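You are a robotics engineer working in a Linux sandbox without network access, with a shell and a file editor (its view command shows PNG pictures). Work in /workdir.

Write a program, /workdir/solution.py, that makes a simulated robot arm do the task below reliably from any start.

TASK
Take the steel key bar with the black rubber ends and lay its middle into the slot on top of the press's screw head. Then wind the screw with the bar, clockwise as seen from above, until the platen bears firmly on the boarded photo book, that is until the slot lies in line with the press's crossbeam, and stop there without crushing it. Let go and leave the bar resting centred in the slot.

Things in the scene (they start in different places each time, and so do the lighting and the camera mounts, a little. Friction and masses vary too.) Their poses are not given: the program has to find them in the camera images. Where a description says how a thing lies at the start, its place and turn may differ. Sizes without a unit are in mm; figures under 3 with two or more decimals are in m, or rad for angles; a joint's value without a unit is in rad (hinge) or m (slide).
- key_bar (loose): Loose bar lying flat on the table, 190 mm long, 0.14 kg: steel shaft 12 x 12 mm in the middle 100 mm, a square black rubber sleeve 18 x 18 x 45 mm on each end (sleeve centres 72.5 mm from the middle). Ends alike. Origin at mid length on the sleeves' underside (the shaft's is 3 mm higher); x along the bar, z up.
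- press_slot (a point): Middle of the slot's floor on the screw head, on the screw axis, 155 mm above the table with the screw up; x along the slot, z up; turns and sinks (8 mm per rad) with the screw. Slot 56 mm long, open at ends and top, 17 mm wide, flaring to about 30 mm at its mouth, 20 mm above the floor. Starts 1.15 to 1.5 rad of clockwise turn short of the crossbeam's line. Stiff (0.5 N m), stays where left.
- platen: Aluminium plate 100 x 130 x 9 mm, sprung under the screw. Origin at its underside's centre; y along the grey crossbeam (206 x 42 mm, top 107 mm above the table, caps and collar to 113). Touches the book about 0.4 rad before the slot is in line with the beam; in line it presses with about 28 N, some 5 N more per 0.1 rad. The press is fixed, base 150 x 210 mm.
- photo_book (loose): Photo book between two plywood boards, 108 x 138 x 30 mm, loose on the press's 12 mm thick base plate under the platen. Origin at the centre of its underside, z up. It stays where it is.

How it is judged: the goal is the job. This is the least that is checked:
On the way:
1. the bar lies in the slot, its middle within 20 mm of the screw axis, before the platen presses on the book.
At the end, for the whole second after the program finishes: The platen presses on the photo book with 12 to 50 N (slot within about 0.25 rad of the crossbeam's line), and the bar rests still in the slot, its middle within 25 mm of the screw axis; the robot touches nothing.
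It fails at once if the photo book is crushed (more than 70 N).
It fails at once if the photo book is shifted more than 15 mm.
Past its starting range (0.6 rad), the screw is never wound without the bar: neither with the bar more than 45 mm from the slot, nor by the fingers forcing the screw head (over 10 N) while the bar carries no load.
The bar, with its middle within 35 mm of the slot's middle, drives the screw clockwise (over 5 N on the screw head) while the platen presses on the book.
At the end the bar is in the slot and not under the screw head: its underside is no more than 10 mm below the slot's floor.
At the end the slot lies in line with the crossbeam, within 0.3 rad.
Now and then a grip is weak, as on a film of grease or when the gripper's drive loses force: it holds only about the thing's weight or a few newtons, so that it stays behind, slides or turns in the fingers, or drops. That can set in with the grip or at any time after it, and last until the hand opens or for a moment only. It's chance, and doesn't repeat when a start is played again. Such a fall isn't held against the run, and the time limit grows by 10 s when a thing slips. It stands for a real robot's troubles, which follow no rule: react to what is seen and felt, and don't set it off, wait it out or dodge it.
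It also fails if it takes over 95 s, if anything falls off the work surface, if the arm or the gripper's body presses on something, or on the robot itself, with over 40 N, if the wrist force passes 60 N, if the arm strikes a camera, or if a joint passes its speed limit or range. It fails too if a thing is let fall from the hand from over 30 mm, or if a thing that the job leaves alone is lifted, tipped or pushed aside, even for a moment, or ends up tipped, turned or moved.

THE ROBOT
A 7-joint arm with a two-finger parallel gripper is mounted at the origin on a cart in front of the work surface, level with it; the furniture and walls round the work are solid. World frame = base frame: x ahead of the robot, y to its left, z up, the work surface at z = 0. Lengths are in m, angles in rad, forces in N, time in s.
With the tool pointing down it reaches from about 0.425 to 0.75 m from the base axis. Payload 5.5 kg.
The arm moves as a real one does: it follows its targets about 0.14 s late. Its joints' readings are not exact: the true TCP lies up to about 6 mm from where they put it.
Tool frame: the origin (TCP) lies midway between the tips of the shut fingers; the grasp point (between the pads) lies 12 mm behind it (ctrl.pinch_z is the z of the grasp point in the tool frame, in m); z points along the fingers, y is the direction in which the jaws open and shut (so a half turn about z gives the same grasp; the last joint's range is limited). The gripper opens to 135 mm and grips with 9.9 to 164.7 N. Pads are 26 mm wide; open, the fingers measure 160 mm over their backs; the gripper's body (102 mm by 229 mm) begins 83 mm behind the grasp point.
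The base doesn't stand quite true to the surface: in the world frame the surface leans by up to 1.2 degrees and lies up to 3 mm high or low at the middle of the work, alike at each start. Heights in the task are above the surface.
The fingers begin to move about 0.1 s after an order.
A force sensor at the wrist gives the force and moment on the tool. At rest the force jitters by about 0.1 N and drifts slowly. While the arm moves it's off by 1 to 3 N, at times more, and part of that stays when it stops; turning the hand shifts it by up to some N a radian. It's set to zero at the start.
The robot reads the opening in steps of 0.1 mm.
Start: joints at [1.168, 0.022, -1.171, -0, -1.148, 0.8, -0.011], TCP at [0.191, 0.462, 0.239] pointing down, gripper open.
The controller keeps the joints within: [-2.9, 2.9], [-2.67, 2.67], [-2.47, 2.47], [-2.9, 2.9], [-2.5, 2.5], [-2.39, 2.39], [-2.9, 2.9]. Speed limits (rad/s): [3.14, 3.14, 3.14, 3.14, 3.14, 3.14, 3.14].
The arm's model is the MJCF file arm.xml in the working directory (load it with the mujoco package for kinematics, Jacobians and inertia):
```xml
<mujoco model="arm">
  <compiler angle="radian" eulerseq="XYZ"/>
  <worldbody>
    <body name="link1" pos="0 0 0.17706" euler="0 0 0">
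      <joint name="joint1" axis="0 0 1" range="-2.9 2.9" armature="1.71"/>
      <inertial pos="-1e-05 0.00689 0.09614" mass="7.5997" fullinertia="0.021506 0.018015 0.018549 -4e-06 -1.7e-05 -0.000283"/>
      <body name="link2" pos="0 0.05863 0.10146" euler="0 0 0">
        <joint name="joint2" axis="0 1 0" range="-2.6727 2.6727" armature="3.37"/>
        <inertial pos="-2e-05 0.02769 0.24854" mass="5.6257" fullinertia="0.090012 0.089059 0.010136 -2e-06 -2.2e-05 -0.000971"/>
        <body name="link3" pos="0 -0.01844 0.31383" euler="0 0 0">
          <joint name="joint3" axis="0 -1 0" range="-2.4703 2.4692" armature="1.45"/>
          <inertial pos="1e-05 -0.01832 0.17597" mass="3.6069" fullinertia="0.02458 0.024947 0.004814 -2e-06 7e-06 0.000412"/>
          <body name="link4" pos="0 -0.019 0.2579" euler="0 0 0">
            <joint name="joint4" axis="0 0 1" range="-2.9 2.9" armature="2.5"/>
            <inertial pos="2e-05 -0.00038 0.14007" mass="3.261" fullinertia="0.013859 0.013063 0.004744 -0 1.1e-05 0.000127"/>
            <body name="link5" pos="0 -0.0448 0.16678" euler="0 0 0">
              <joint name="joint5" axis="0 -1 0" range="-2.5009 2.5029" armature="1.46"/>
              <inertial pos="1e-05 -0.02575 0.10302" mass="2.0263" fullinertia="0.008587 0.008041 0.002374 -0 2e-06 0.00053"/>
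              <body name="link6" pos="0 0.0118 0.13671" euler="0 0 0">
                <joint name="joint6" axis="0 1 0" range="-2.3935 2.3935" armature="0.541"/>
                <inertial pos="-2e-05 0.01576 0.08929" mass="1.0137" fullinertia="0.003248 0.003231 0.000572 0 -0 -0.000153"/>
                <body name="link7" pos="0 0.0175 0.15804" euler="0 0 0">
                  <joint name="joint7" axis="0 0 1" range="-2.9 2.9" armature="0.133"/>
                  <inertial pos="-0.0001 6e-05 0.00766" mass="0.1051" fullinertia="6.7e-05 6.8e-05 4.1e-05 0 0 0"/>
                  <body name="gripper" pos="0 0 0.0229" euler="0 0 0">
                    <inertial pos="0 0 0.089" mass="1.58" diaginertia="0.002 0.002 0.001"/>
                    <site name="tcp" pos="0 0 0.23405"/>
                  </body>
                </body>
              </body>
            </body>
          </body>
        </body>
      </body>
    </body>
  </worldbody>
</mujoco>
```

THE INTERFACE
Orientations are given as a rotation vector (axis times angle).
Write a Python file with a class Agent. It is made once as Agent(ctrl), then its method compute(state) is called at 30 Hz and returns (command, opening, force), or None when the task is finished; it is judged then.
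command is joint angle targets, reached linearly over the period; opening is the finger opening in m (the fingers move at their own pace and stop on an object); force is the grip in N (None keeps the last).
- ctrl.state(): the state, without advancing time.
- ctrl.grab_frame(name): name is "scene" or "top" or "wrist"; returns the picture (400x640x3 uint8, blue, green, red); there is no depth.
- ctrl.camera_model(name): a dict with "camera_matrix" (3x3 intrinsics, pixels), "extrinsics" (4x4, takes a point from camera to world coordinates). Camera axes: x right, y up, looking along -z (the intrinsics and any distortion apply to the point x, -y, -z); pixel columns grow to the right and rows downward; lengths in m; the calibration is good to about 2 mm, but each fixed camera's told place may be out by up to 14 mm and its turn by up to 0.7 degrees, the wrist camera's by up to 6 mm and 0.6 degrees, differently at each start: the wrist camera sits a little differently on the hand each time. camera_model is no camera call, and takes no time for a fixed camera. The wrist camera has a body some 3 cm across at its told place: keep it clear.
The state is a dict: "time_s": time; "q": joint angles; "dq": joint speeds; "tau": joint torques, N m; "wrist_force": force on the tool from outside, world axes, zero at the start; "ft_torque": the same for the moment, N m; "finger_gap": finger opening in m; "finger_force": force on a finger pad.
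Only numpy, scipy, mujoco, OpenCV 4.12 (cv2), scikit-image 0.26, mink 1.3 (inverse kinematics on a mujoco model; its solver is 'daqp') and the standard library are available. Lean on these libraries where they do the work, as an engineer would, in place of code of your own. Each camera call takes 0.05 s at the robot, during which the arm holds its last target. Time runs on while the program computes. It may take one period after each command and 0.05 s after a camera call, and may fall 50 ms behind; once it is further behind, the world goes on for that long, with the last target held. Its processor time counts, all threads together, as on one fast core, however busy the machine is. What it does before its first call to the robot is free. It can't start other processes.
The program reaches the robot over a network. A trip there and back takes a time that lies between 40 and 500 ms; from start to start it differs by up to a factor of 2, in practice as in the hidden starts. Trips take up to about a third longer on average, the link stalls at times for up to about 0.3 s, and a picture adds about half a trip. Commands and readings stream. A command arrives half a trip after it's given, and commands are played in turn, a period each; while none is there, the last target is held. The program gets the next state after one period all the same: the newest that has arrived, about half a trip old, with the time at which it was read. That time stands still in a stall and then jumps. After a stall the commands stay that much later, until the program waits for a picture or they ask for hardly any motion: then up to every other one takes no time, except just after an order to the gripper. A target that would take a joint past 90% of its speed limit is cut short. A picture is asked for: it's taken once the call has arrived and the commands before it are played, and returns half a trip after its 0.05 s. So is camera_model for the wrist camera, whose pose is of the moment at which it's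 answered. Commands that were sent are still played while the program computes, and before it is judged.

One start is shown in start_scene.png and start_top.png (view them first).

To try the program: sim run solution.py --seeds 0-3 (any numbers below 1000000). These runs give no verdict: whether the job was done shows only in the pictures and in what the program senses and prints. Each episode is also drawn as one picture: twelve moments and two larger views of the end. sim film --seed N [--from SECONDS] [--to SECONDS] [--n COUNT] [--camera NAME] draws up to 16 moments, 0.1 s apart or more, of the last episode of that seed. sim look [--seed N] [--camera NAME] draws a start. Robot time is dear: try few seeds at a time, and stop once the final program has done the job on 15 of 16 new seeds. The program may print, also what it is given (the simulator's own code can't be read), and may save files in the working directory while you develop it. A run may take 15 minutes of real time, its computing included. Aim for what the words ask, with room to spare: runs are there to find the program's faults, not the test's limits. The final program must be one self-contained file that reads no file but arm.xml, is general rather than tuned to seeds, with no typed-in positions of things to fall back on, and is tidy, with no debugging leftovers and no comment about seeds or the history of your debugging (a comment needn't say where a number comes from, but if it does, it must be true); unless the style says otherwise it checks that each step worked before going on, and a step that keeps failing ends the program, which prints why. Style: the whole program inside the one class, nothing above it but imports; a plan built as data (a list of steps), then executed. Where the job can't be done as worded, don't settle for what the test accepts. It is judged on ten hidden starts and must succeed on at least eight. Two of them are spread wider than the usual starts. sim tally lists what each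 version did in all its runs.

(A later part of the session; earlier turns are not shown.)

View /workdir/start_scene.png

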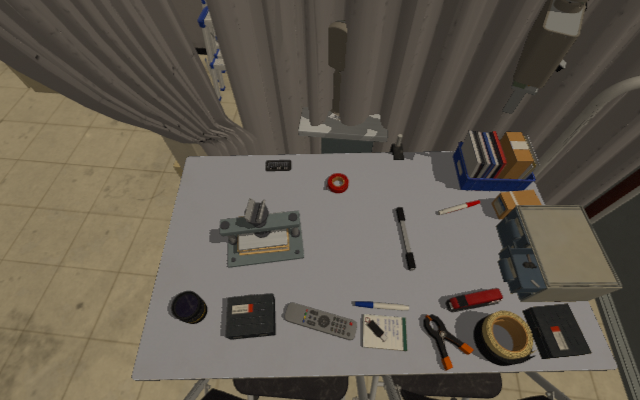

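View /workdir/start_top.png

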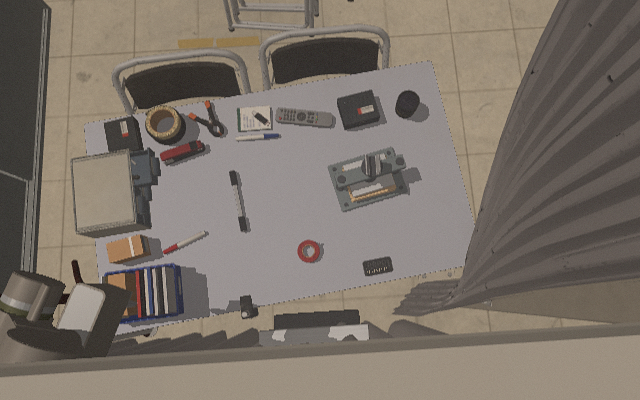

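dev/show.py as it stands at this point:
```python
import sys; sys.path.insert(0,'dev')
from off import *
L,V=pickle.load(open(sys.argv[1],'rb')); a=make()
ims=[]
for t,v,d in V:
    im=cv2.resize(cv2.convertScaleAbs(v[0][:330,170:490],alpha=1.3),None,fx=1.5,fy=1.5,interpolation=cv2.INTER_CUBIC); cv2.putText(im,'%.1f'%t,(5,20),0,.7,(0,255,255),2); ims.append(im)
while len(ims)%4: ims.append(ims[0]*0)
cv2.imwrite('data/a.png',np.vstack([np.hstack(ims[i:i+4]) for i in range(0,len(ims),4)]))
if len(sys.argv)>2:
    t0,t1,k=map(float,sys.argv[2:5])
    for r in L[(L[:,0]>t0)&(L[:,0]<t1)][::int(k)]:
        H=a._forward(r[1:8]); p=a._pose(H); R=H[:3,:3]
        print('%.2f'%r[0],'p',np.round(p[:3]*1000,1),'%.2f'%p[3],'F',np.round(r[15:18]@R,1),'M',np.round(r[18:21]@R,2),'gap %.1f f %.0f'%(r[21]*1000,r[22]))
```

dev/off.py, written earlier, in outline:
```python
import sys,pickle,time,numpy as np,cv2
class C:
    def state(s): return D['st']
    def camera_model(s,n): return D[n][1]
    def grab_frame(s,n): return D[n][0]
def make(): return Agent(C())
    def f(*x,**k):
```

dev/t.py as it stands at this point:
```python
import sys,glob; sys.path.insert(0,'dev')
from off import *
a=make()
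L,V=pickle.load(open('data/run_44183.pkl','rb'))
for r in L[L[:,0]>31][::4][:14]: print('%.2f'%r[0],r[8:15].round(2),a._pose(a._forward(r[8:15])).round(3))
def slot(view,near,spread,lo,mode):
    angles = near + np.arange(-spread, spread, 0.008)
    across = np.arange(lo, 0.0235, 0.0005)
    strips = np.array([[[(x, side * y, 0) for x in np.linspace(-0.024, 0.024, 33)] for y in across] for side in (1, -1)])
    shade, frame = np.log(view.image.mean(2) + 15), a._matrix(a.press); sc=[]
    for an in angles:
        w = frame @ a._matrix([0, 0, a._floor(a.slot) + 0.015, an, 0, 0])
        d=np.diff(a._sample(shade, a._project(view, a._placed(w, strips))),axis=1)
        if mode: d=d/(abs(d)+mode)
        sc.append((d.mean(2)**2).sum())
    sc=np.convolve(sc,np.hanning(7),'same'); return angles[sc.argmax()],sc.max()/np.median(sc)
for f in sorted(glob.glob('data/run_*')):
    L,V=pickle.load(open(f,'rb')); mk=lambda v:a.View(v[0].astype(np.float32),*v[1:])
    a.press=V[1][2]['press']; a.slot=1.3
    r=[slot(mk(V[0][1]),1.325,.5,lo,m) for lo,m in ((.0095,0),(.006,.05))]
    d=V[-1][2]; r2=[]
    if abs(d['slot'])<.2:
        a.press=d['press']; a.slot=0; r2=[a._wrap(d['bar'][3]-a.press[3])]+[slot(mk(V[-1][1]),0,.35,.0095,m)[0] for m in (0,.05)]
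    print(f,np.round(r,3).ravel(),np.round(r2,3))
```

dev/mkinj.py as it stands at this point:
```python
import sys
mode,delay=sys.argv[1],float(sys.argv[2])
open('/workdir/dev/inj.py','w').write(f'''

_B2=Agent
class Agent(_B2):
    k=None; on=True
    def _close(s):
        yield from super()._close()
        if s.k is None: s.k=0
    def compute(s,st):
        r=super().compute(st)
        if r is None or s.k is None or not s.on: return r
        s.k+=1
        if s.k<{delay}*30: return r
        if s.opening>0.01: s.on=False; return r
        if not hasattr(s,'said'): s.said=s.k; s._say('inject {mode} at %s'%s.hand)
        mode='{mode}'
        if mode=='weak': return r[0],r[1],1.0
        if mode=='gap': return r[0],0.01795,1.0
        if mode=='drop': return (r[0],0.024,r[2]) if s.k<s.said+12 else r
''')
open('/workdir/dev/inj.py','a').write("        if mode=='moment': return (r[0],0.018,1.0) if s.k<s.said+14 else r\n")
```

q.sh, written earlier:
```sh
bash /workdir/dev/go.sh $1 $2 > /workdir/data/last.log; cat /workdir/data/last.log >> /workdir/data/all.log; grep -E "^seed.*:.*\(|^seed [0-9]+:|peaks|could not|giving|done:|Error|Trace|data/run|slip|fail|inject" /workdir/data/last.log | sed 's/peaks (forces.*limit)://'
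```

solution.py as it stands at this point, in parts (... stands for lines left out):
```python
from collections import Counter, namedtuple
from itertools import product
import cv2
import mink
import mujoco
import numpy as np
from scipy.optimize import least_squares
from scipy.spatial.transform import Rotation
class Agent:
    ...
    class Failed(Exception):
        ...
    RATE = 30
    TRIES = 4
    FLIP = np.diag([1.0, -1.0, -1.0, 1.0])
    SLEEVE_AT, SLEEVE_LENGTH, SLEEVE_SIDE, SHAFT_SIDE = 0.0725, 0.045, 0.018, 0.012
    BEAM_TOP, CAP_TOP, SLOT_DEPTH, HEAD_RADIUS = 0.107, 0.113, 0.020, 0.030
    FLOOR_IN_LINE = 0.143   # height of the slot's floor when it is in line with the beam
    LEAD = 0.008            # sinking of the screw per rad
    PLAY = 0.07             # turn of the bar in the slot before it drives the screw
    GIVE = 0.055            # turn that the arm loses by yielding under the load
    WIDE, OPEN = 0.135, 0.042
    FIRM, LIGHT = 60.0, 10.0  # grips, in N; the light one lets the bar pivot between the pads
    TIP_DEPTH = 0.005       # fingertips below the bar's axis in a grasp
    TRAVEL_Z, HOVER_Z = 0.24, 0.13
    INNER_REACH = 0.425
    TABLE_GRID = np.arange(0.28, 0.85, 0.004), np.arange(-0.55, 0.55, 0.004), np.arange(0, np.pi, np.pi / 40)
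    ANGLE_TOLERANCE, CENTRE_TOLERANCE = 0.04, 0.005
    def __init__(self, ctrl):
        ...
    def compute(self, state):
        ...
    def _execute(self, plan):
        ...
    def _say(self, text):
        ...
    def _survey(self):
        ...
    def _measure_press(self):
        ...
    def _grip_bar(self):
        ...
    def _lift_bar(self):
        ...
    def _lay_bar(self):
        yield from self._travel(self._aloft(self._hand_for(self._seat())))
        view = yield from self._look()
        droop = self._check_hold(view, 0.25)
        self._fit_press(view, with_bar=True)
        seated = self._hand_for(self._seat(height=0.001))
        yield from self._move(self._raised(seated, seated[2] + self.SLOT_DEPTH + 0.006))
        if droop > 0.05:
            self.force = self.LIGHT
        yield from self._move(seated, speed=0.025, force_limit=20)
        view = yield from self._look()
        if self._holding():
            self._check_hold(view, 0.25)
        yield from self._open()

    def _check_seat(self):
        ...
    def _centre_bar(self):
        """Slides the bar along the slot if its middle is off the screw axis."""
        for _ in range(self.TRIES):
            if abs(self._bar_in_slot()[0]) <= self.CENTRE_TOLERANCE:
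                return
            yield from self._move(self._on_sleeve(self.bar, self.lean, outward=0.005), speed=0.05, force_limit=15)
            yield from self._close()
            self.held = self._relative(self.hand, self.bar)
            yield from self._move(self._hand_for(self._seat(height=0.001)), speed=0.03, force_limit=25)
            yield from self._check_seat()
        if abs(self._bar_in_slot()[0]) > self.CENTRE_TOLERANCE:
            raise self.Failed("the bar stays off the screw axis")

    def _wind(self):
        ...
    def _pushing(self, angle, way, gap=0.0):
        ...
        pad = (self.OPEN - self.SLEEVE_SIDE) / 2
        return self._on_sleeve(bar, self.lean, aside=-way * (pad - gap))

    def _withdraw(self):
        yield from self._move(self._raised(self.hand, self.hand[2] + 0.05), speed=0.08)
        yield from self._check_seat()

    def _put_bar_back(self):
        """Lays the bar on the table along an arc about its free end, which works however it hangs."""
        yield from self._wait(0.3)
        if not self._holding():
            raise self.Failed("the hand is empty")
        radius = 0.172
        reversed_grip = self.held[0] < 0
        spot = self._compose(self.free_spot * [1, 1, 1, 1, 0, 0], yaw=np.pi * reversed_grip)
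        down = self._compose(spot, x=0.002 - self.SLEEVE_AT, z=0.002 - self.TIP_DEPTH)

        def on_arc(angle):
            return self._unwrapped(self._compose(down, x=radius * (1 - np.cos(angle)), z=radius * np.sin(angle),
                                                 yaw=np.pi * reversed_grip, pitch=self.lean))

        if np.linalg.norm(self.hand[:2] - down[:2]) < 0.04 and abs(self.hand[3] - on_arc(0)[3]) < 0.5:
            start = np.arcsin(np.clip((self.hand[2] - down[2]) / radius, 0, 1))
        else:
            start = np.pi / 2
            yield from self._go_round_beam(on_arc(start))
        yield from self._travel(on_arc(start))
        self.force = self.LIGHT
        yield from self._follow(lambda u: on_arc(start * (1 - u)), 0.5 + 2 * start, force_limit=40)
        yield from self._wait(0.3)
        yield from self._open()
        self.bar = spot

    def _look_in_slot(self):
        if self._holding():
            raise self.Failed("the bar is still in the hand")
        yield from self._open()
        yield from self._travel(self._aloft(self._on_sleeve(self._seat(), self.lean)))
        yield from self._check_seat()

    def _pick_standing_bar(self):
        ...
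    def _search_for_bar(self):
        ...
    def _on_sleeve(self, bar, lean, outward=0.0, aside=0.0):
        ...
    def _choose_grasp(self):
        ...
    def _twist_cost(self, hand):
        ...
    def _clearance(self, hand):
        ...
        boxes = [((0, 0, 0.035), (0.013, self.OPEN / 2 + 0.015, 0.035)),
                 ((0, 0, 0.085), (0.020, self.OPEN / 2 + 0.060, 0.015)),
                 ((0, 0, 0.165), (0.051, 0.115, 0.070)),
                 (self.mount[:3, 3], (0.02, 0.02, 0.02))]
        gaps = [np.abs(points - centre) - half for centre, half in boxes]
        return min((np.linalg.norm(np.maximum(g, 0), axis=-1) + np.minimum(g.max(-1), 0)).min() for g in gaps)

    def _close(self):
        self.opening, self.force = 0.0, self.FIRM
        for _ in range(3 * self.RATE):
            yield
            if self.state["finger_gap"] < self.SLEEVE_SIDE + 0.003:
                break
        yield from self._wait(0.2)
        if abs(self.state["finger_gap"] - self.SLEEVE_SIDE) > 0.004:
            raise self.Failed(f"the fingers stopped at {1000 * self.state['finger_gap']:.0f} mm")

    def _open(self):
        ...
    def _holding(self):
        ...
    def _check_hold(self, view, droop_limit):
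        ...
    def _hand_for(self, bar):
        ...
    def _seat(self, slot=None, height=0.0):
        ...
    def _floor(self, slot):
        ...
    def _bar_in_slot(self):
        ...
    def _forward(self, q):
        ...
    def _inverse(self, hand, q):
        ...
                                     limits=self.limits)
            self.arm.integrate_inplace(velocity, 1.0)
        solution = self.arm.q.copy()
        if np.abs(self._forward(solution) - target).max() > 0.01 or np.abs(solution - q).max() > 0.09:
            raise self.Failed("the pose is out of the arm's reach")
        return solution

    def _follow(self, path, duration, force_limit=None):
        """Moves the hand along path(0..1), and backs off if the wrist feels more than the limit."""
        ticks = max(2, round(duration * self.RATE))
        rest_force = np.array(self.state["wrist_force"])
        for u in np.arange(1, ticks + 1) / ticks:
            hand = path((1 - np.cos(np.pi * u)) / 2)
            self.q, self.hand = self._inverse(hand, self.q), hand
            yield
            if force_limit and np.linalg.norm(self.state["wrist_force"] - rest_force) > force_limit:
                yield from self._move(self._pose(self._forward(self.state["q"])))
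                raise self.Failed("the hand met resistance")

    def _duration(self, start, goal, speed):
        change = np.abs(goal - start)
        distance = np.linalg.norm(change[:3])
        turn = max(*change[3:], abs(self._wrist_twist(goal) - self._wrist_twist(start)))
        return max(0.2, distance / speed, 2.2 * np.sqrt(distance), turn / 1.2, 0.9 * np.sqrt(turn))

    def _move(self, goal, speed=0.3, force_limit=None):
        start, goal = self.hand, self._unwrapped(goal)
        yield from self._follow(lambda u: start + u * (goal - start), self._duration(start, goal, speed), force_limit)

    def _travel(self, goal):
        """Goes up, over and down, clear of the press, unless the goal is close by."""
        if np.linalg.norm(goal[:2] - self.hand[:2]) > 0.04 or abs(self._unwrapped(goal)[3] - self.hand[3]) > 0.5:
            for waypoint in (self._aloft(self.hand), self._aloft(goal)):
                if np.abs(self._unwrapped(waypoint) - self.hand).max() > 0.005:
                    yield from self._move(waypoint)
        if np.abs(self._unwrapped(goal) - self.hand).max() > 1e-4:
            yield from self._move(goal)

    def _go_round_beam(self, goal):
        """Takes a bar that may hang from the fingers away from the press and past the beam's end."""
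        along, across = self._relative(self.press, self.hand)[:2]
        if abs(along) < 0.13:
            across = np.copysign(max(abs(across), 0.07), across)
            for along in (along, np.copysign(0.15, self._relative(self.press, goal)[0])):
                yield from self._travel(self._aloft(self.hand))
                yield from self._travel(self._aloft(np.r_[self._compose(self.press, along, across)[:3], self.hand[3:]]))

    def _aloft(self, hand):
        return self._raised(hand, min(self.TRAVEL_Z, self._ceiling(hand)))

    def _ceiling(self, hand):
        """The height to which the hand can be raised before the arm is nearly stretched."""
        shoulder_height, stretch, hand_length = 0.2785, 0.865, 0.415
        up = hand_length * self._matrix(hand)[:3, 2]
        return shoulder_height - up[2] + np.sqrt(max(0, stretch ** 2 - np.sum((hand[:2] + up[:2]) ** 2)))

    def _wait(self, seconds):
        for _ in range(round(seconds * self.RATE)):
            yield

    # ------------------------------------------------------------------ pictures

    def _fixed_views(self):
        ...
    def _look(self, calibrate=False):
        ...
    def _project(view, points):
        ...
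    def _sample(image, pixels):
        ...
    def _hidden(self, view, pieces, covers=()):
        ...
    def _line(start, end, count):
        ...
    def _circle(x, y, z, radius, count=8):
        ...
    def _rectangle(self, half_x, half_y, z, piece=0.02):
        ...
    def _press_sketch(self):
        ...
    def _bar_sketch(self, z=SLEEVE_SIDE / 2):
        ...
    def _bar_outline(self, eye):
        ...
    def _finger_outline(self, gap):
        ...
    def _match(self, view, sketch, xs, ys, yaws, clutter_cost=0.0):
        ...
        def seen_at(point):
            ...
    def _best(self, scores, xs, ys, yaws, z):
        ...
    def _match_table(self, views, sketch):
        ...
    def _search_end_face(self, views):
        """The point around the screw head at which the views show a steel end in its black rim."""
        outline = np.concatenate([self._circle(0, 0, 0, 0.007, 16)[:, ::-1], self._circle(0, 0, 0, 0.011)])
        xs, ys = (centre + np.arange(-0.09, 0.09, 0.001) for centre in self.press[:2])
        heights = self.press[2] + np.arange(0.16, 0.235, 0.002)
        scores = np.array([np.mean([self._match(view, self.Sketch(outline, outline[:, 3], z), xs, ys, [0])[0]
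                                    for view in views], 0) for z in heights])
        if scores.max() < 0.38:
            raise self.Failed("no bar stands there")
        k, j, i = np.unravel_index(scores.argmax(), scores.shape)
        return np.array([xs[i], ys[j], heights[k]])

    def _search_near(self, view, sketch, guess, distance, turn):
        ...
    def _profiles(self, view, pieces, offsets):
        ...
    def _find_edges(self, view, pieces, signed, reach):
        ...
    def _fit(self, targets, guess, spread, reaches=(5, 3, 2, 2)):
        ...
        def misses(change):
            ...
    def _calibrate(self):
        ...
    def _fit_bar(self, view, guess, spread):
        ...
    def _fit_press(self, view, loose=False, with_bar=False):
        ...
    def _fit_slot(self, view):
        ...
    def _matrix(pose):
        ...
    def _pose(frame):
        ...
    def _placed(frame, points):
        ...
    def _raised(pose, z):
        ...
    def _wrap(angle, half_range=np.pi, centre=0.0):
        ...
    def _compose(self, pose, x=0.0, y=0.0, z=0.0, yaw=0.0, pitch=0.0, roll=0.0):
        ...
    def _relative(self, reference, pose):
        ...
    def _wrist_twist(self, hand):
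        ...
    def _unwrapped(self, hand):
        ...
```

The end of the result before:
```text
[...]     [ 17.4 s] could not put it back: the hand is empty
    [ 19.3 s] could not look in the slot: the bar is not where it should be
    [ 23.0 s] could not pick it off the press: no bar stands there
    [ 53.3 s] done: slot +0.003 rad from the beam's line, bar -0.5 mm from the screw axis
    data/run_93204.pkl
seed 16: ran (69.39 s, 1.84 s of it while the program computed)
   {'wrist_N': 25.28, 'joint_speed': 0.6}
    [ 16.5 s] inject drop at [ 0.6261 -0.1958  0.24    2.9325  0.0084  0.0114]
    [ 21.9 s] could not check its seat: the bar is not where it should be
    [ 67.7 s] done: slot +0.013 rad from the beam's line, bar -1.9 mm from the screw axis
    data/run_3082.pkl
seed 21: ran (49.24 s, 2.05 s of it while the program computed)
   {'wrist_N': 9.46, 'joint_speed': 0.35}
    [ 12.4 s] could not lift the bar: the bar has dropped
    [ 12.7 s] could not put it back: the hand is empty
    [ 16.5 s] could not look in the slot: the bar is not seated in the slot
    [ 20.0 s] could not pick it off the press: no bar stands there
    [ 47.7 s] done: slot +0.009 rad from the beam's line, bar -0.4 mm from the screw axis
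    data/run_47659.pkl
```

```bash
cd /workdir; python dev/show.py data/run_38595.pkl 37 40 3; echo; python dev/show.py data/run_27576.pkl 10.6 13 3; echo; python dev/show.py data/run_40841.pkl 18 23 4; awk '/^seed 24: ran/{c++} c==1' data/all.log | sed -n '14,36p'
cat > dev/t.py <<'E'
import sys,glob; sys.path.insert(0,'dev')
from off import *
a=make()
for f,i in (('27576',4),('3082',6),('15286',6),('47659',4),('93204',5),('19223',4),('44183',6)):
    L,V=pickle.load(open(f'data/run_{f}.pkl','rb')); a.press=V[i][2]['press']
    vs=[a.View(v[1][0].astype(np.float32),*v[1][1:]) for v in V[i:i+2]]
    xs,ys=(c+np.arange(-.09,.09,.001) for c in a.press[:2]); zs=a.press[2]+np.arange(.16,.235,.002)
    o=np.concatenate([a._circle(0,0,0,.007,16)[:,::-1],a._circle(0,0,0,.011,8)])
    S=np.array([[a._match(v,a.Sketch(o,o[:,3],z),xs,ys,[0])[0] for z in zs] for v in vs]); r=[]
    for s in (S.mean(0),S.min(0)):
        k,j,i2=np.unravel_index(s.argmax(),s.shape); r+=['%.2f'%s.max(),np.array([xs[i2],ys[j],zs[k]])-a.press[:3]]
    print(f,[round(v[0],1) for v in V[i:i+2]],*r)
for f in glob.glob('data/fixed_*'):
    vs=[a.View(v[0].astype(np.float32),*v[1:]) for v in pickle.load(open(f,'rb'))]; r=[]
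    for sk in (a._press_sketch(),a._bar_sketch()):
        ps=[]
        for v in vs:
            s=a._match_table([v],sk); ps.append(a._best(s,*a.TABLE_GRID,0)); r.append(s.max())
        r.append(np.linalg.norm((ps[0]-ps[1])[:2]))
    print(f,np.round(r,2))
E
python dev/t.py
```

View /workdir/data/a.png

```text
37.02 p [ 570.4 -373.4  147.5] 1.63 F [-0.3  0.2  0.2] M [ 0.06 -0.35 -0.01] gap 42.0 f 0
37.12 p [ 570.7 -372.9  147.5] 1.63 F [ 0.1 -0.3  0.4] M [ 0.02 -0.42 -0.03] gap 42.0 f 0
37.21 p [ 570.8 -372.8  147.5] 1.63 F [ 0.2 -0.1  0.3] M [ 0.02 -0.44 -0.01] gap 42.0 f 0
37.30 p [ 570.8 -372.7  147.5] 1.63 F [ 0.2 -0.2  0.2] M [-0.   -0.42 -0.01] gap 42.0 f 0
37.42 p [ 570.8 -372.7  147.5] 1.63 F [ 0.1 -0.2  0.3] M [ 0.03 -0.39  0.02] gap 42.0 f 0
37.53 p [ 570.8 -372.7  147.5] 1.63 F [ 0.1 -0.2  0.3] M [ 0.01 -0.42 -0.01] gap 37.6 f 0
37.61 p [ 571.3 -373.   147.7] 1.63 F [ 0.6 -0.3  0.3] M [-0.02 -0.47  0.01] gap 25.0 f 0
37.73 p [ 571.1 -374.6  148.2] 1.63 F [ 0.6  0.1 -0. ] M [ 0.02 -0.46 -0.  ] gap 17.3 f 60
37.81 p [ 570.9 -375.3  148.1] 1.63 F [0.7 0.1 0.5] M [ 0.   -0.55 -0.01] gap 17.3 f 60
37.91 p [ 570.7 -376.4  147.8] 1.62 F [ 0.6 -0.3  1.7] M [ 0.   -0.55 -0.02] gap 17.3 f 60
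38.02 p [ 570.6 -377.5  147.8] 1.62 F [ 0.3 -0.3  2.5] M [ 0.02 -0.57 -0.01] gap 17.3 f 60
38.12 p [ 570.6 -378.   147.8] 1.62 F [ 0.2 -0.2  2.8] M [ 0.01 -0.58 -0.01] gap 17.3 f 60
38.23 p [ 570.5 -378.3  147.8] 1.62 F [ 0.2 -0.2  3. ] M [-0.01 -0.59 -0.  ] gap 17.3 f 60
38.33 p [ 570.5 -378.4  147.8] 1.62 F [ 0.2 -0.2  2.9] M [-0.02 -0.6  -0.  ] gap 17.3 f 60
38.42 p [ 570.5 -378.5  147.8] 1.62 F [0.1 0.2 3.2] M [ 0.07 -0.59 -0.  ] gap 17.3 f 60
38.51 p [ 570.5 -378.5  147.8] 1.62 F [0.1 0.1 3. ] M [ 0.06 -0.58 -0.  ] gap 17.3 f 60
38.60 p [ 570.5 -378.5  147.8] 1.62 F [0.1 0.2 3. ] M [ 0.09 -0.56  0.01] gap 17.3 f 60
38.72 p [ 570.5 -378.5  147.8] 1.62 F [-0.2 -0.3  0.6] M [-0.03 -0.41  0.01] gap 22.8 f 0
38.83 p [ 570.1 -378.3  147.6] 1.62 F [-0.6  0.5 -0.2] M [ 0.06 -0.37 -0.02] gap 38.8 f 0
38.92 p [ 569.8 -377.3  147.4] 1.62 F [ 0.  -0.4  0.3] M [ 0.01 -0.45 -0.01] gap 41.6 f 0
39.88 p [ 570.1 -372.5  147.6] 1.63 F [ 0.2 -0.3  0.1] M [-0.   -0.42 -0.01] gap 42.0 f 0
39.97 p [ 570.1 -372.5  147.6] 1.63 F [ 0.1 -0.2  0.1] M [ 0.01 -0.44  0.01] gap 42.0 f 0

10.61 p [656.8 242.    8.6] 2.76 F [-0.1  0.8 -0.2] M [ 0.   0.3 -0. ] gap 42.0 f 0
10.69 p [656.6 242.    4.7] 2.76 F [ 0.3  1.5 -0.5] M [-0.02  0.31 -0.01] gap 42.0 f 0
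10.81 p [656.5 241.9   2. ] 2.76 F [ 0.1  0.9 -0.9] M [-0.02  0.33 -0.01] gap 41.2 f 0
10.92 p [656.6 242.    1.6] 2.76 F [ 0.2  1.2 -0.3] M [-0.03  0.32 -0.  ] gap 25.0 f 0
11.00 p [656.6 242.    1.6] 2.76 F [0.6 0.5 0.5] M [-0.18  0.2  -0.02] gap 17.3 f 60
11.11 p [656.6 242.    1.6] 2.76 F [0.7 0.4 0.8] M [-0.23  0.15 -0.03] gap 17.2 f 60
11.21 p [656.6 242.    1.6] 2.76 F [0.  1.5 0.1] M [ 0.1   0.31 -0.03] gap 17.8 f 13
11.29 p [656.6 242.    1.6] 2.76 F [-0.   1.6  0.1] M [ 0.09  0.32 -0.03] gap 17.9 f 10
11.40 p [656.6 242.    1.6] 2.76 F [-0.   1.4  0. ] M [ 0.07  0.33 -0.02] gap 17.9 f 10
11.49 p [656.6 242.    1.6] 2.76 F [0.1 1.5 0. ] M [ 0.09  0.31 -0.03] gap 17.9 f 10
11.57 p [656.6 242.    1.6] 2.76 F [0.  1.6 0.1] M [ 0.1   0.31 -0.03] gap 17.9 f 10
11.70 p [656.6 242.    1.6] 2.76 F [0.1 1.5 0. ] M [ 0.11  0.3  -0.02] gap 17.9 f 10
11.80 p [656.6 242.    1.6] 2.76 F [-0.8  1.1 -0.7] M [0.02 0.47 0.  ] gap 17.9 f 10
11.92 p [654.1 241.2   7.5] 2.76 F [-0.3  0.9 -2.6] M [-0.07  0.36 -0.05] gap 17.9 f 10
12.66 p [656.7 241.6  26.2] 2.76 F [-0.   1.  -0.3] M [-0.03  0.3  -0.  ] gap 0.4 f 0
12.76 p [656.7 241.6  26.3] 2.76 F [ 0.1  0.9 -0.3] M [-0.03  0.32  0.  ] gap 0.4 f 0
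12.78 p [656.7 241.6  26.3] 2.76 F [ 0.1  1.  -0.3] M [-0.02  0.31  0.01] gap 0.4 f 0
12.78 p [656.7 241.6  26.3] 2.76 F [ 0.1  1.  -0.3] M [-0.02  0.31  0.01] gap 0.4 f 0

18.04 p [520.9 121.   39.1] 2.30 F [ 0.1 -0.3 -1.4] M [-0.03 -0.    0.01] gap 42.0 f 0
18.14 p [520.8 121.   30.6] 2.30 F [ 0.7 -0.4  0.4] M [-0.    0.01  0.02] gap 42.0 f 0
18.29 p [521.2 121.7  25. ] 2.30 F [-0.2 -1.  -0.6] M [-0.02  0.    0.02] gap 42.0 f 0
18.44 p [521.3 121.7  17.2] 2.30 F [ 0.6 -0.5  0.8] M [-0.01 -0.02  0.02] gap 42.0 f 0
18.57 p [521.1 121.6   9.8] 2.30 F [ 0.4 -1.   0.5] M [-0.01 -0.    0.03] gap 42.0 f 0
18.71 p [521.  121.6   3.8] 2.30 F [-0.3 -1.1 -0.7] M [-0.01  0.    0.02] gap 42.0 f 0
18.83 p [521.1 121.6   2.2] 2.30 F [-0.  -0.8 -0. ] M [ 0.   -0.01  0.03] gap 35.1 f 0
18.98 p [521.2 121.6   2. ] 2.30 F [-0.1 -0.5  0.6] M [ 0.01 -0.04  0.06] gap 17.3 f 60
19.11 p [521.2 121.6   2. ] 2.30 F [-0.1 -0.7  0.7] M [-0.01 -0.04  0.06] gap 17.3 f 60
19.23 p [521.2 121.6   2. ] 2.30 F [-0.6  0.7  1. ] M [0.37 0.05 0.06] gap 17.9 f 13
19.36 p [521.2 121.6   2. ] 2.30 F [-0.5  0.8  1.1] M [0.36 0.05 0.07] gap 17.9 f 13
19.50 p [521.2 121.6   2. ] 2.30 F [-0.5  0.9  1. ] M [0.37 0.03 0.06] gap 17.9 f 13
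19.62 p [521.2 121.6   2. ] 2.30 F [-0.6  0.8  1. ] M [0.36 0.05 0.08] gap 17.9 f 13
19.77 p [521.7 121.7   2.9] 2.30 F [-0.7 -0.8 -2.7] M [-0.05  0.04  0.06] gap 17.9 f 13
20.54 p [521.2 121.7  26.7] 2.30 F [ 0.1 -0.5 -0.8] M [ 0.   -0.06  0.03] gap 17.8 f 13
20.68 p [521.2 121.7  26.8] 2.30 F [ 0.  -0.6 -0.9] M [ 0.01 -0.07  0.01] gap 17.8 f 13
20.80 p [521.2 121.7  26.8] 2.30 F [ 0.  -0.6 -0.9] M [ 0.01 -0.06  0.02] gap 17.8 f 13
20.94 p [521.2 121.7  26.9] 2.30 F [-0.2 -0.4 -0.9] M [ 0.03 -0.04  0.03] gap 17.8 f 13
21.07 p [521.2 121.7  26.9] 2.30 F [-0.1 -0.5 -1. ] M [ 0.03 -0.04  0.04] gap 17.8 f 13
21.12 p [521.2 121.7  26.9] 2.30 F [-0.  -0.5 -1. ] M [ 0.03 -0.05  0.02] gap 17.8 f 13
21.34 p [521.2 121.7  26.9] 2.30 F [-0.2 -0.5 -1.2] M [ 0.05 -0.04  0.05] gap 17.8 f 13
21.48 p [521.6 121.9  27.9] 2.29 F [ 0.4 -0.5 -0.7] M [-0.01 -0.1   0.02] gap 17.8 f 13
21.58 p [522.  120.5  28.2] 2.29 F [-0.3 -0.9 -0.8] M [-0.02 -0.05 -0.01] gap 17.8 f 13
21.73 p [522.1 120.2  28.6] 2.30 F [ 0.2 -0.7 -0.9] M [-0.08 -0.13 -0.03] gap 17.9 f 10
21.88 p [521.8 119.9  27.5] 2.30 F [-0.8 -0.8 -0. ] M [-0.15  0.03 -0.05] gap 17.9 f 10
22.00 p [522.5 119.8  24.4] 2.30 F [ 0.1 -0.5  0.8] M [ 0.05 -0.13  0.03] gap 17.9 f 10
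22.13 p [523.7 120.1  18.9] 2.30 F [-1.1 -0.2  0.5] M [0.08 0.05 0.07] gap 17.9 f 10
22.27 p [523.5 120.   11.5] 2.30 F [-1.  -0.7 -0. ] M [0.01 0.05 0.03] gap 17.9 f 10
22.41 p [523.2 120.    6.9] 2.30 F [-0.8 -1.1 -0.1] M [-0.04  0.05  0.01] gap 17.9 f 10
22.54 p [523.2 120.    5.7] 2.30 F [0.6 0.3 9.4] M [ 0.28 -0.31 -0.04] gap 17.1 f 60
22.67 p [523.1 119.9   5.5] 2.30 F [ 0.1 -0.9  0.3] M [-0.02  0.    0.01] gap 24.0 f 0
22.79 p [522.9 119.9   5.2] 2.30 F [ 0.1 -0.8 -0.1] M [-0.01 -0.02  0.02] gap 40.0 f 0
22.92 p [522.7 119.9   4.9] 2.30 F [-0.  -0.5 -0. ] M [-0.   -0.03  0.03] gap 41.9 f 0
       fit n=28 0.91 [0.1042 0.0217 0.1877 0.0048 0.016  0.0036]
       search 0.90 [0.474  0.174  0.009  2.3077]
       fit n=24 1.00 [ 0.4736  0.1741  0.0073  2.3039 -0.0163 -0.0001]
    [ 11.4 s] lift the bar
    [ 11.4 s] inject gap at [ 0.5187  0.124   0.0018  2.3039 -0.0163 -0.0001]
       fit n=9 0.78 [ 0.4728  0.175   0.0318  2.3029  0.3105 -0.0009]
    [ 12.7 s] could not lift the bar: the bar has turned in the fingers
    [ 12.7 s] put it back
    [ 14.8 s] grip the bar
       fit n=28 0.91 [0.1042 0.0217 0.1877 0.0048 0.016  0.0036]
       search 0.89 [0.4756 0.1721 0.009  2.3039]
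       fit n=24 1.00 [ 0.4763  0.1719  0.0079  2.299  -0.0153 -0.0036]
    [ 19.1 s] lift the bar
       fit n=9 0.78 [ 0.4743  0.1738  0.0325  2.2949  0.3352 -0.0044]
    [ 20.5 s] could not lift the bar: the bar has turned in the fingers
    [ 20.5 s] put it back
    [ 22.6 s] grip the bar
       fit n=28 0.91 [0.1042 0.0217 0.1877 0.0048 0.016  0.0036]
       search 0.89 [0.4783 0.1719 0.009  2.299 ]
       fit n=24 1.00 [ 0.4775  0.1716  0.0082  2.296  -0.0111  0.0001]
    [ 26.9 s] lift the bar
       fit n=9 1.00 [ 0.479   0.1699  0.0318  2.2999 -0.0272 -0.001 ]
       held [ 0.0649  0.0003  0.0037  0.0033 -0.0153 -0.0006] droop -0.015
27576 [18.3, 20.1] 0.38 [0.085 0.077 0.186] 0.32 [-0.024 -0.005  0.174]
3082 [24.5, 26.5] 0.61 [ 0.029 -0.013  0.198] 0.58 [ 0.029 -0.013  0.198]
15286 [24.9, 26.9] 0.59 [ 0.031 -0.014  0.198] 0.55 [ 0.03  -0.014  0.2  ]
47659 [18.2, 20.0] 0.30 [ 0.01  -0.036  0.16 ] 0.26 [ 0.011 -0.035  0.16 ]
93204 [21.1, 23.0] 0.31 [-0.008  0.068  0.16 ] 0.25 [-0.032 -0.033  0.206]
19223 [19.0, 20.8] 0.29 [-0.063  0.051  0.194] 0.25 [-0.052  0.037  0.226]
44183 [22.5, 24.3] 0.30 [-0.003 -0.043  0.212] 0.27 [-0.002 -0.042  0.212]
data/fixed_67863.pkl [0.38 0.34 0.04 0.79 0.79 0.03]
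data/fixed_63110.pkl [0.39 0.32 0.02 0.77 0.81 0.02]
data/fixed_91088.pkl [0.36 0.29 0.02 0.81 0.74 0.02]
data/fixed_5760.pkl [0.36 0.31 0.01 0.75 0.81 0.02]
data/fixed_18822.pkl [0.45 0.34 0.02 0.66 0.65 0.02]
data/fixed_59655.pkl [0.31 0.21 0.01 0.63 0.7  0.02]
```

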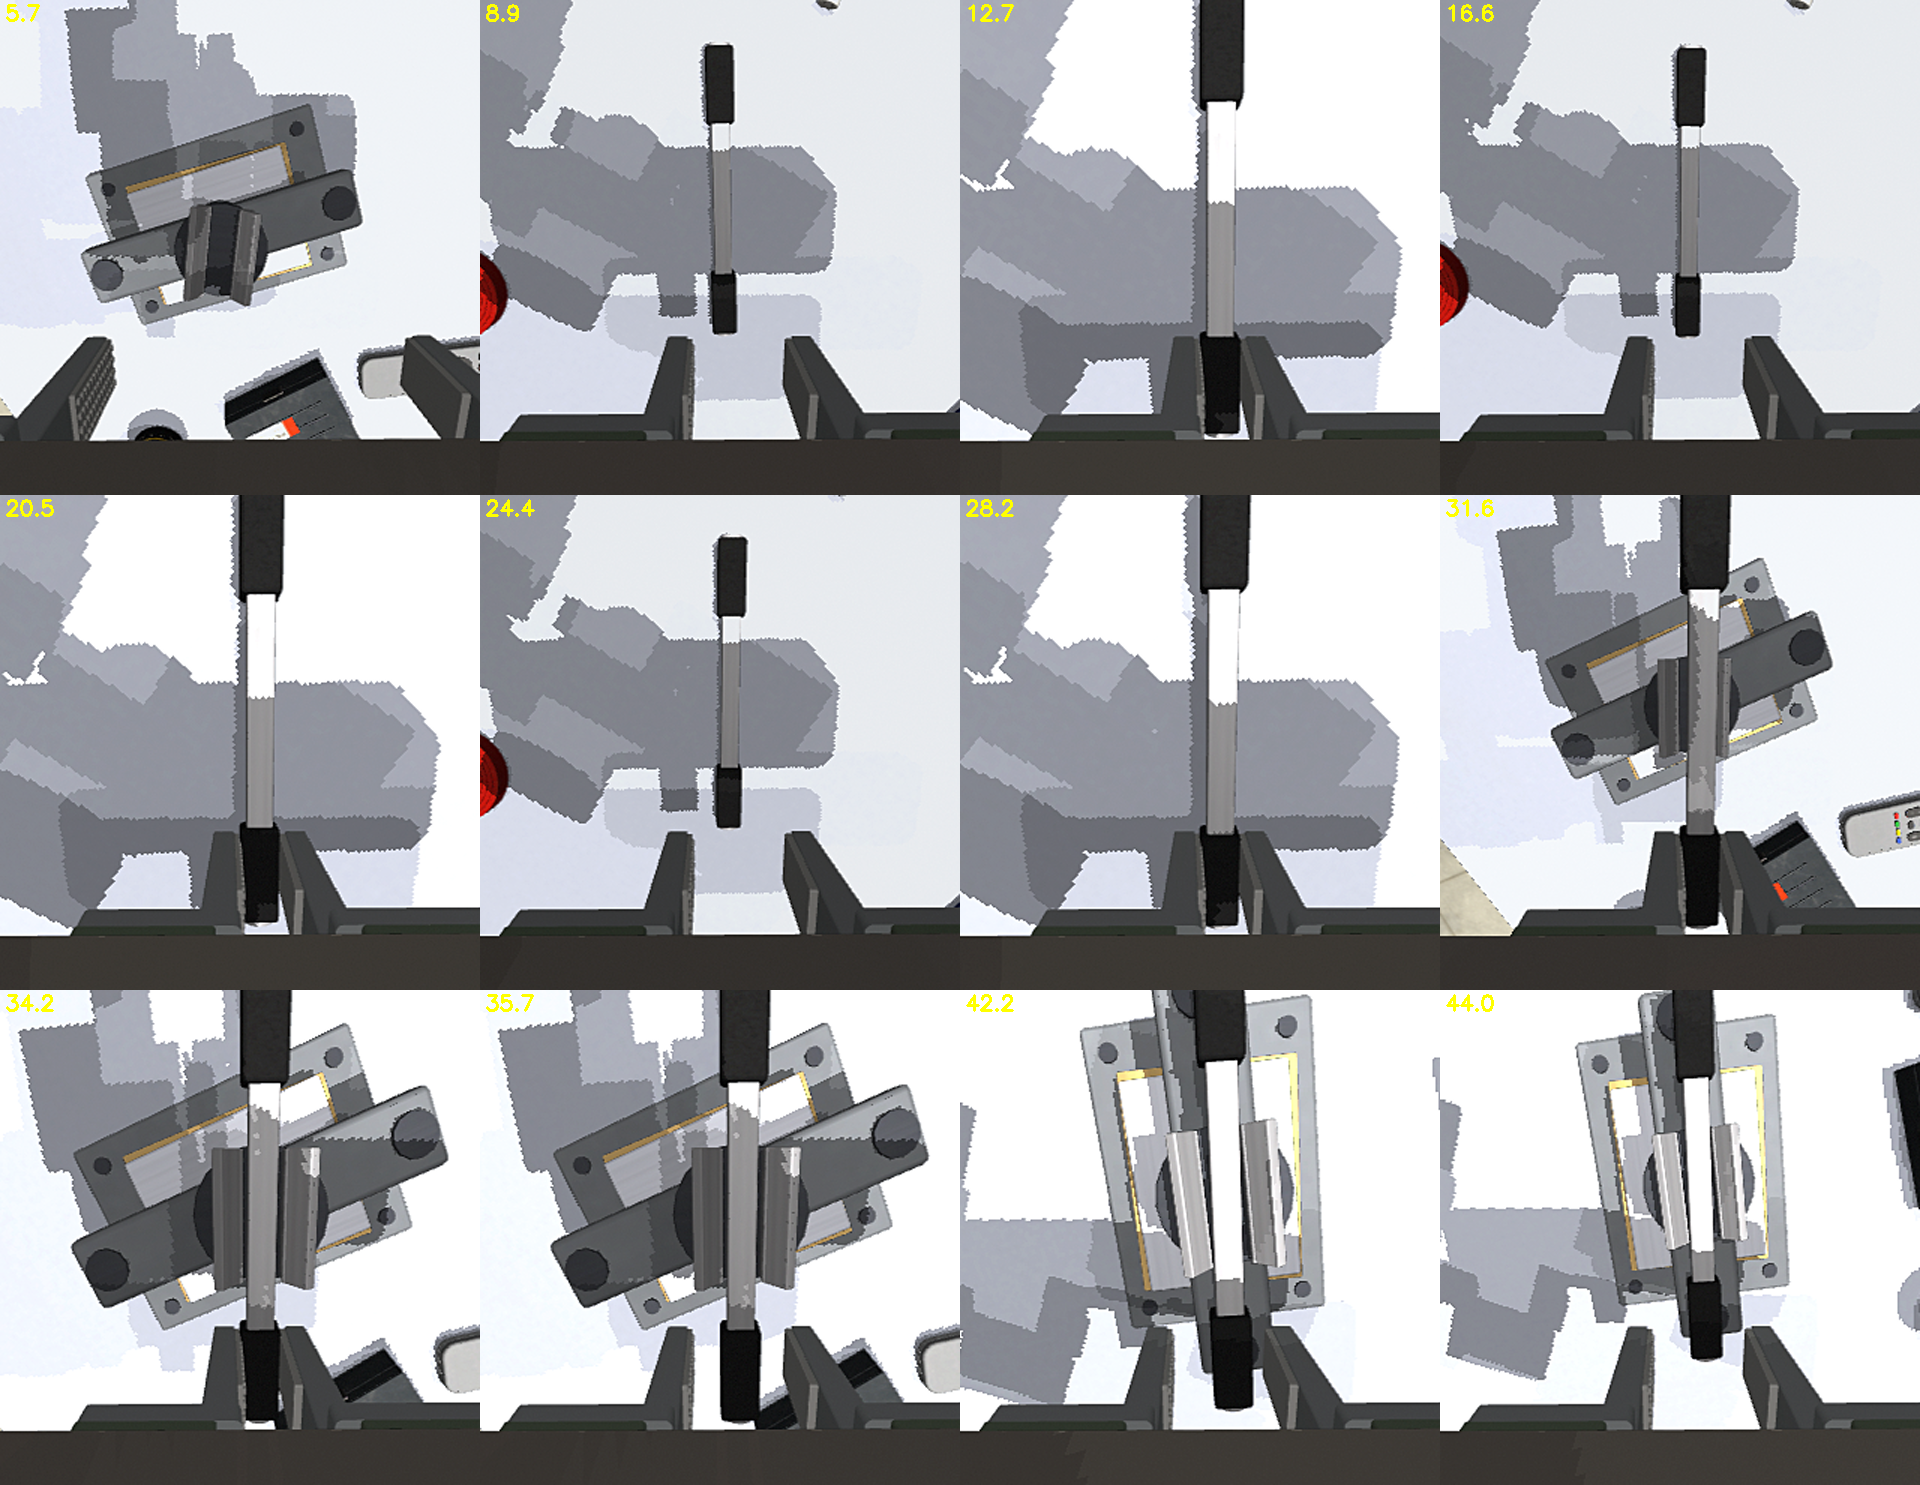

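```bash
cd /workdir; python - <<'E'
s=open('solution.py').read()
def rep(a,b,new):
    global s
    i=s.index(a); j=s.index(b,i); s=s[:i]+new+s[j:]
def sub(a,b):
    global s
    assert a in s,a; s=s.replace(a,b)
sub("np.array([np.mean([self._match(view, self.Sketch","np.array([np.min([self._match(view, self.Sketch"); sub("scores.max() < 0.38","scores.max() < 0.44")
sub("                                    for view in views], 0) for z in heights])","                                   for view in views], 0) for z in heights])")
sub('''    def _close(self):
''','''    def _close(self):
        yield from self._arrive()
''')
sub('''speed=0.03, force_limit=25)
''','''speed=0.03, force_limit=25)
            yield from self._arrive()
''')
sub('''    def _wait(self''','''    def _arrive(self):
        """Waits, for a while at most, until the arm has caught up with its target."""
        for _ in range(round(1.5 * self.RATE)):
            if np.linalg.norm(self._forward(self.state["q"])[:3, 3] - self.hand[:3]) < 0.001:
                return
            yield

    def _wait(self''')
rep("    def _follow(","    def _duration",'''    def _follow(self, path, duration, force_limit=None, watch_grip=False):
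        """Moves the hand along path(0..1).

        It backs off if the wrist feels more than the limit, and brakes if the grip goes slack.
        """
        rest_force = np.array(self.state["wrist_force"])
        progress, pace = 0.0, 1.0
        while progress < 1 and pace > 0:
            progress = min(1.0, progress + pace / (duration * self.RATE))
            hand = path((1 - np.cos(np.pi * progress)) / 2)
            self.q, self.hand = self._inverse(hand, self.q), hand
            yield
            if force_limit and np.linalg.norm(self.state["wrist_force"] - rest_force) > force_limit:
                yield from self._move(self._pose(self._forward(self.state["q"])))
                raise self.Failed("the hand met resistance")
            if pace < 1 or (watch_grip and self.state["finger_force"] < self.FIRM / 2):
                pace -= 0.1
        if pace < 1:
            raise self.Failed("the grip has gone slack")

''')
sub("speed=0.3, force_limit=None):","speed=0.3, **checks):"); sub("self._duration(start, goal, speed), force_limit)","self._duration(start, goal, speed), **checks)")
sub("def _travel(self, goal):","def _travel(self, goal, **checks):"); sub("self._move(waypoint)","self._move(waypoint, **checks)"); sub("            yield from self._move(goal)\n","            yield from self._move(goal, **checks)\n")
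sub("self._aloft(self._hand_for(self._seat())))","self._aloft(self._hand_for(self._seat())), watch_grip=True)")
rep("    def _put_bar_back","    def _look_in_slot",'''    def _put_bar_back(self):
        """Lays the bar on the table along an arc about its free end, which works however it hangs."""
        radius = 0.172
        half_turn = np.pi * (self.held[0] < 0)  # its free end may point away from the camera
        spot = self._compose(self.free_spot * [1, 1, 1, 1, 0, 0], yaw=half_turn)
        down = self._compose(spot, x=0.002 - self.SLEEVE_AT, z=0.002 - self.TIP_DEPTH)

        def on_arc(angle):
            x, z = radius * (1 - np.cos(angle)), radius * np.sin(angle)
            return self._unwrapped(self._compose(down, x, 0, z, half_turn, self.lean))

        yield from self._wait(0.5)
        just_lifted = np.abs(self.hand - on_arc(0))[:4].max() < 0.05
        if self._holding():
            start = np.arcsin(np.clip((self.hand[2] - down[2]) / radius, 0, 1)) if just_lifted else np.pi / 2
            if not just_lifted:
                yield from self._go_round_beam(on_arc(start))
            yield from self._travel(on_arc(start))
            if not self._holding():
                raise self.Failed("the bar has dropped on the way")
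            self.force = self.LIGHT
            yield from self._follow(lambda u: on_arc(start * (1 - u)), 0.5 + 2 * start, force_limit=40)
            yield from self._wait(0.3)
        elif not just_lifted:
            raise self.Failed("the hand is empty")
        yield from self._open()
        self.bar = spot

''')
sub('''        if abs(along) < 0.13:
            across = np.copysign(max(abs(across), 0.07), across)
            for along in (along, np.copysign(0.15, self._relative(self.press, goal)[0])):
                yield from self._travel(self._aloft(self.hand))
                yield from self._travel(self._aloft(np.r_[self._compose(self.press, along, across)[:3], self.hand[3:]]))
''','''        yield from self._travel(self._aloft(self.hand))
        if abs(along) < 0.13:
            across = np.copysign(max(abs(across), 0.07), across)
            for x in (along, np.copysign(0.15, self._relative(self.press, goal)[0])):
                waypoint = np.r_[self._compose(self.press, x, across)[:3], self.hand[3:]]
                yield from self._travel(self._aloft(waypoint))
''')
open('solution.py','w').write(s)
E
python dev/sweep.py 2 | tail -4
cat > dev/inj.py <<E

_B2=Agent
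class Agent(_B2):
    first=True
    def _hand_for(s,bar):
        if s.slot>.5 and not hasattr(s,'seen'): bar=s._compose(bar,x=.016)
        return super()._hand_for(bar)
    def _check_seat(s):
        s.seen=1; yield from super()._check_seat()
E
bash dev/q.sh 22 dev/inj.py; grep -E "seat \[" data/last.log
for x in "gap 1.3 26" "weak 1.8 27"; do set -- $x; python dev/mkinj.py $1 $2; bash dev/q.sh $3 dev/inj.py; done
```

```text
55 FAIL back [ 0.6703 -0.263   1.2747] [0.4491 0.1804 2.6988] [-0.3863  0.9753 -0.214   0.     -0.2683  1.6838  0.1267] [ 0.7344 -0.2925  0.2134  2.6286  0.      0.    ]
103 FAIL back [ 0.6807 -0.2289  1.2608] [0.4251 0.0853 2.5488] [-0.3565  0.9761 -0.2027  0.     -0.2685  1.6941  0.2719] [ 0.7411 -0.2699  0.2186  2.5133  0.      0.    ]
95 2
seed 22: ran (38.92 s, 1.17 s of it while the program computed)
   {'wrist_N': 9.07, 'joint_speed': 0.37}
    [ 37.3 s] done: slot +0.007 rad from the beam's line, bar -2.5 mm from the screw axis
    data/run_41949.pkl
    [ 23.3 s] seat [ 0.0157  0.0008  0.0008  0.0031 -0.0013 -0.0107] slot 1.333 stripes 1.333
    [ 28.1 s] seat [ 0.0004  0.      0.0008  0.0004  0.0104 -0.0114] slot 1.333 stripes 1.333
    [ 35.4 s] seat [-0.0026  0.0001  0.0001 -0.07   -0.003  -0.0002] slot 0.007 stripes 0.007
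    [ 37.3 s] seat [-0.0025  0.0002  0.0002 -0.07    0.0064  0.0013] slot 0.007 stripes -0.001
seed 26: ran (66.73 s, 3.41 s of it while the program computed)
   {'wrist_N': 4.34, 'joint_speed': 0.37}
    [ 14.7 s] inject gap at [ 0.6872  0.2431  0.1392  2.83    0.0029 -0.0011]
    [ 15.2 s] could not lay it in the slot: the grip has gone slack
    [ 23.6 s] could not grip the bar: the bar is not where it should be
    [ 26.5 s] could not search the table: the bar is not to be seen
    [ 31.8 s] could not look in the slot: the bar is not where it should be
    [ 35.4 s] could not pick it off the press: no bar stands there
    [ 38.9 s] could not search the table: the bar is not to be seen
    [ 44.2 s] could not look in the slot: the bar is not where it should be
    [ 47.9 s] could not pick it off the press: no bar stands there
    [ 51.3 s] could not search the table: the bar is not to be seen
    [ 56.7 s] could not look in the slot: the bar is not where it should be
    [ 60.2 s] could not pick it off the press: no bar stands there
    [ 63.8 s] could not search the table: the bar is not to be seen
    [ 63.8 s] giving up after 4 tries
    data/run_44188.pkl
seed 27: ran (43.41 s, 1.23 s of it while the program computed)
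   {'wrist_N': 14.59, 'joint_speed': 0.39}
    [ 15.0 s] could not lift the bar: the bar is not where it should be
    [ 16.0 s] inject weak at [0.6104 0.2334 0.0179 4.5859 0.     0.    ]
    [ 41.8 s] done: slot -0.001 rad from the beam's line, bar +0.7 mm from the screw axis
    data/run_46893.pkl
```

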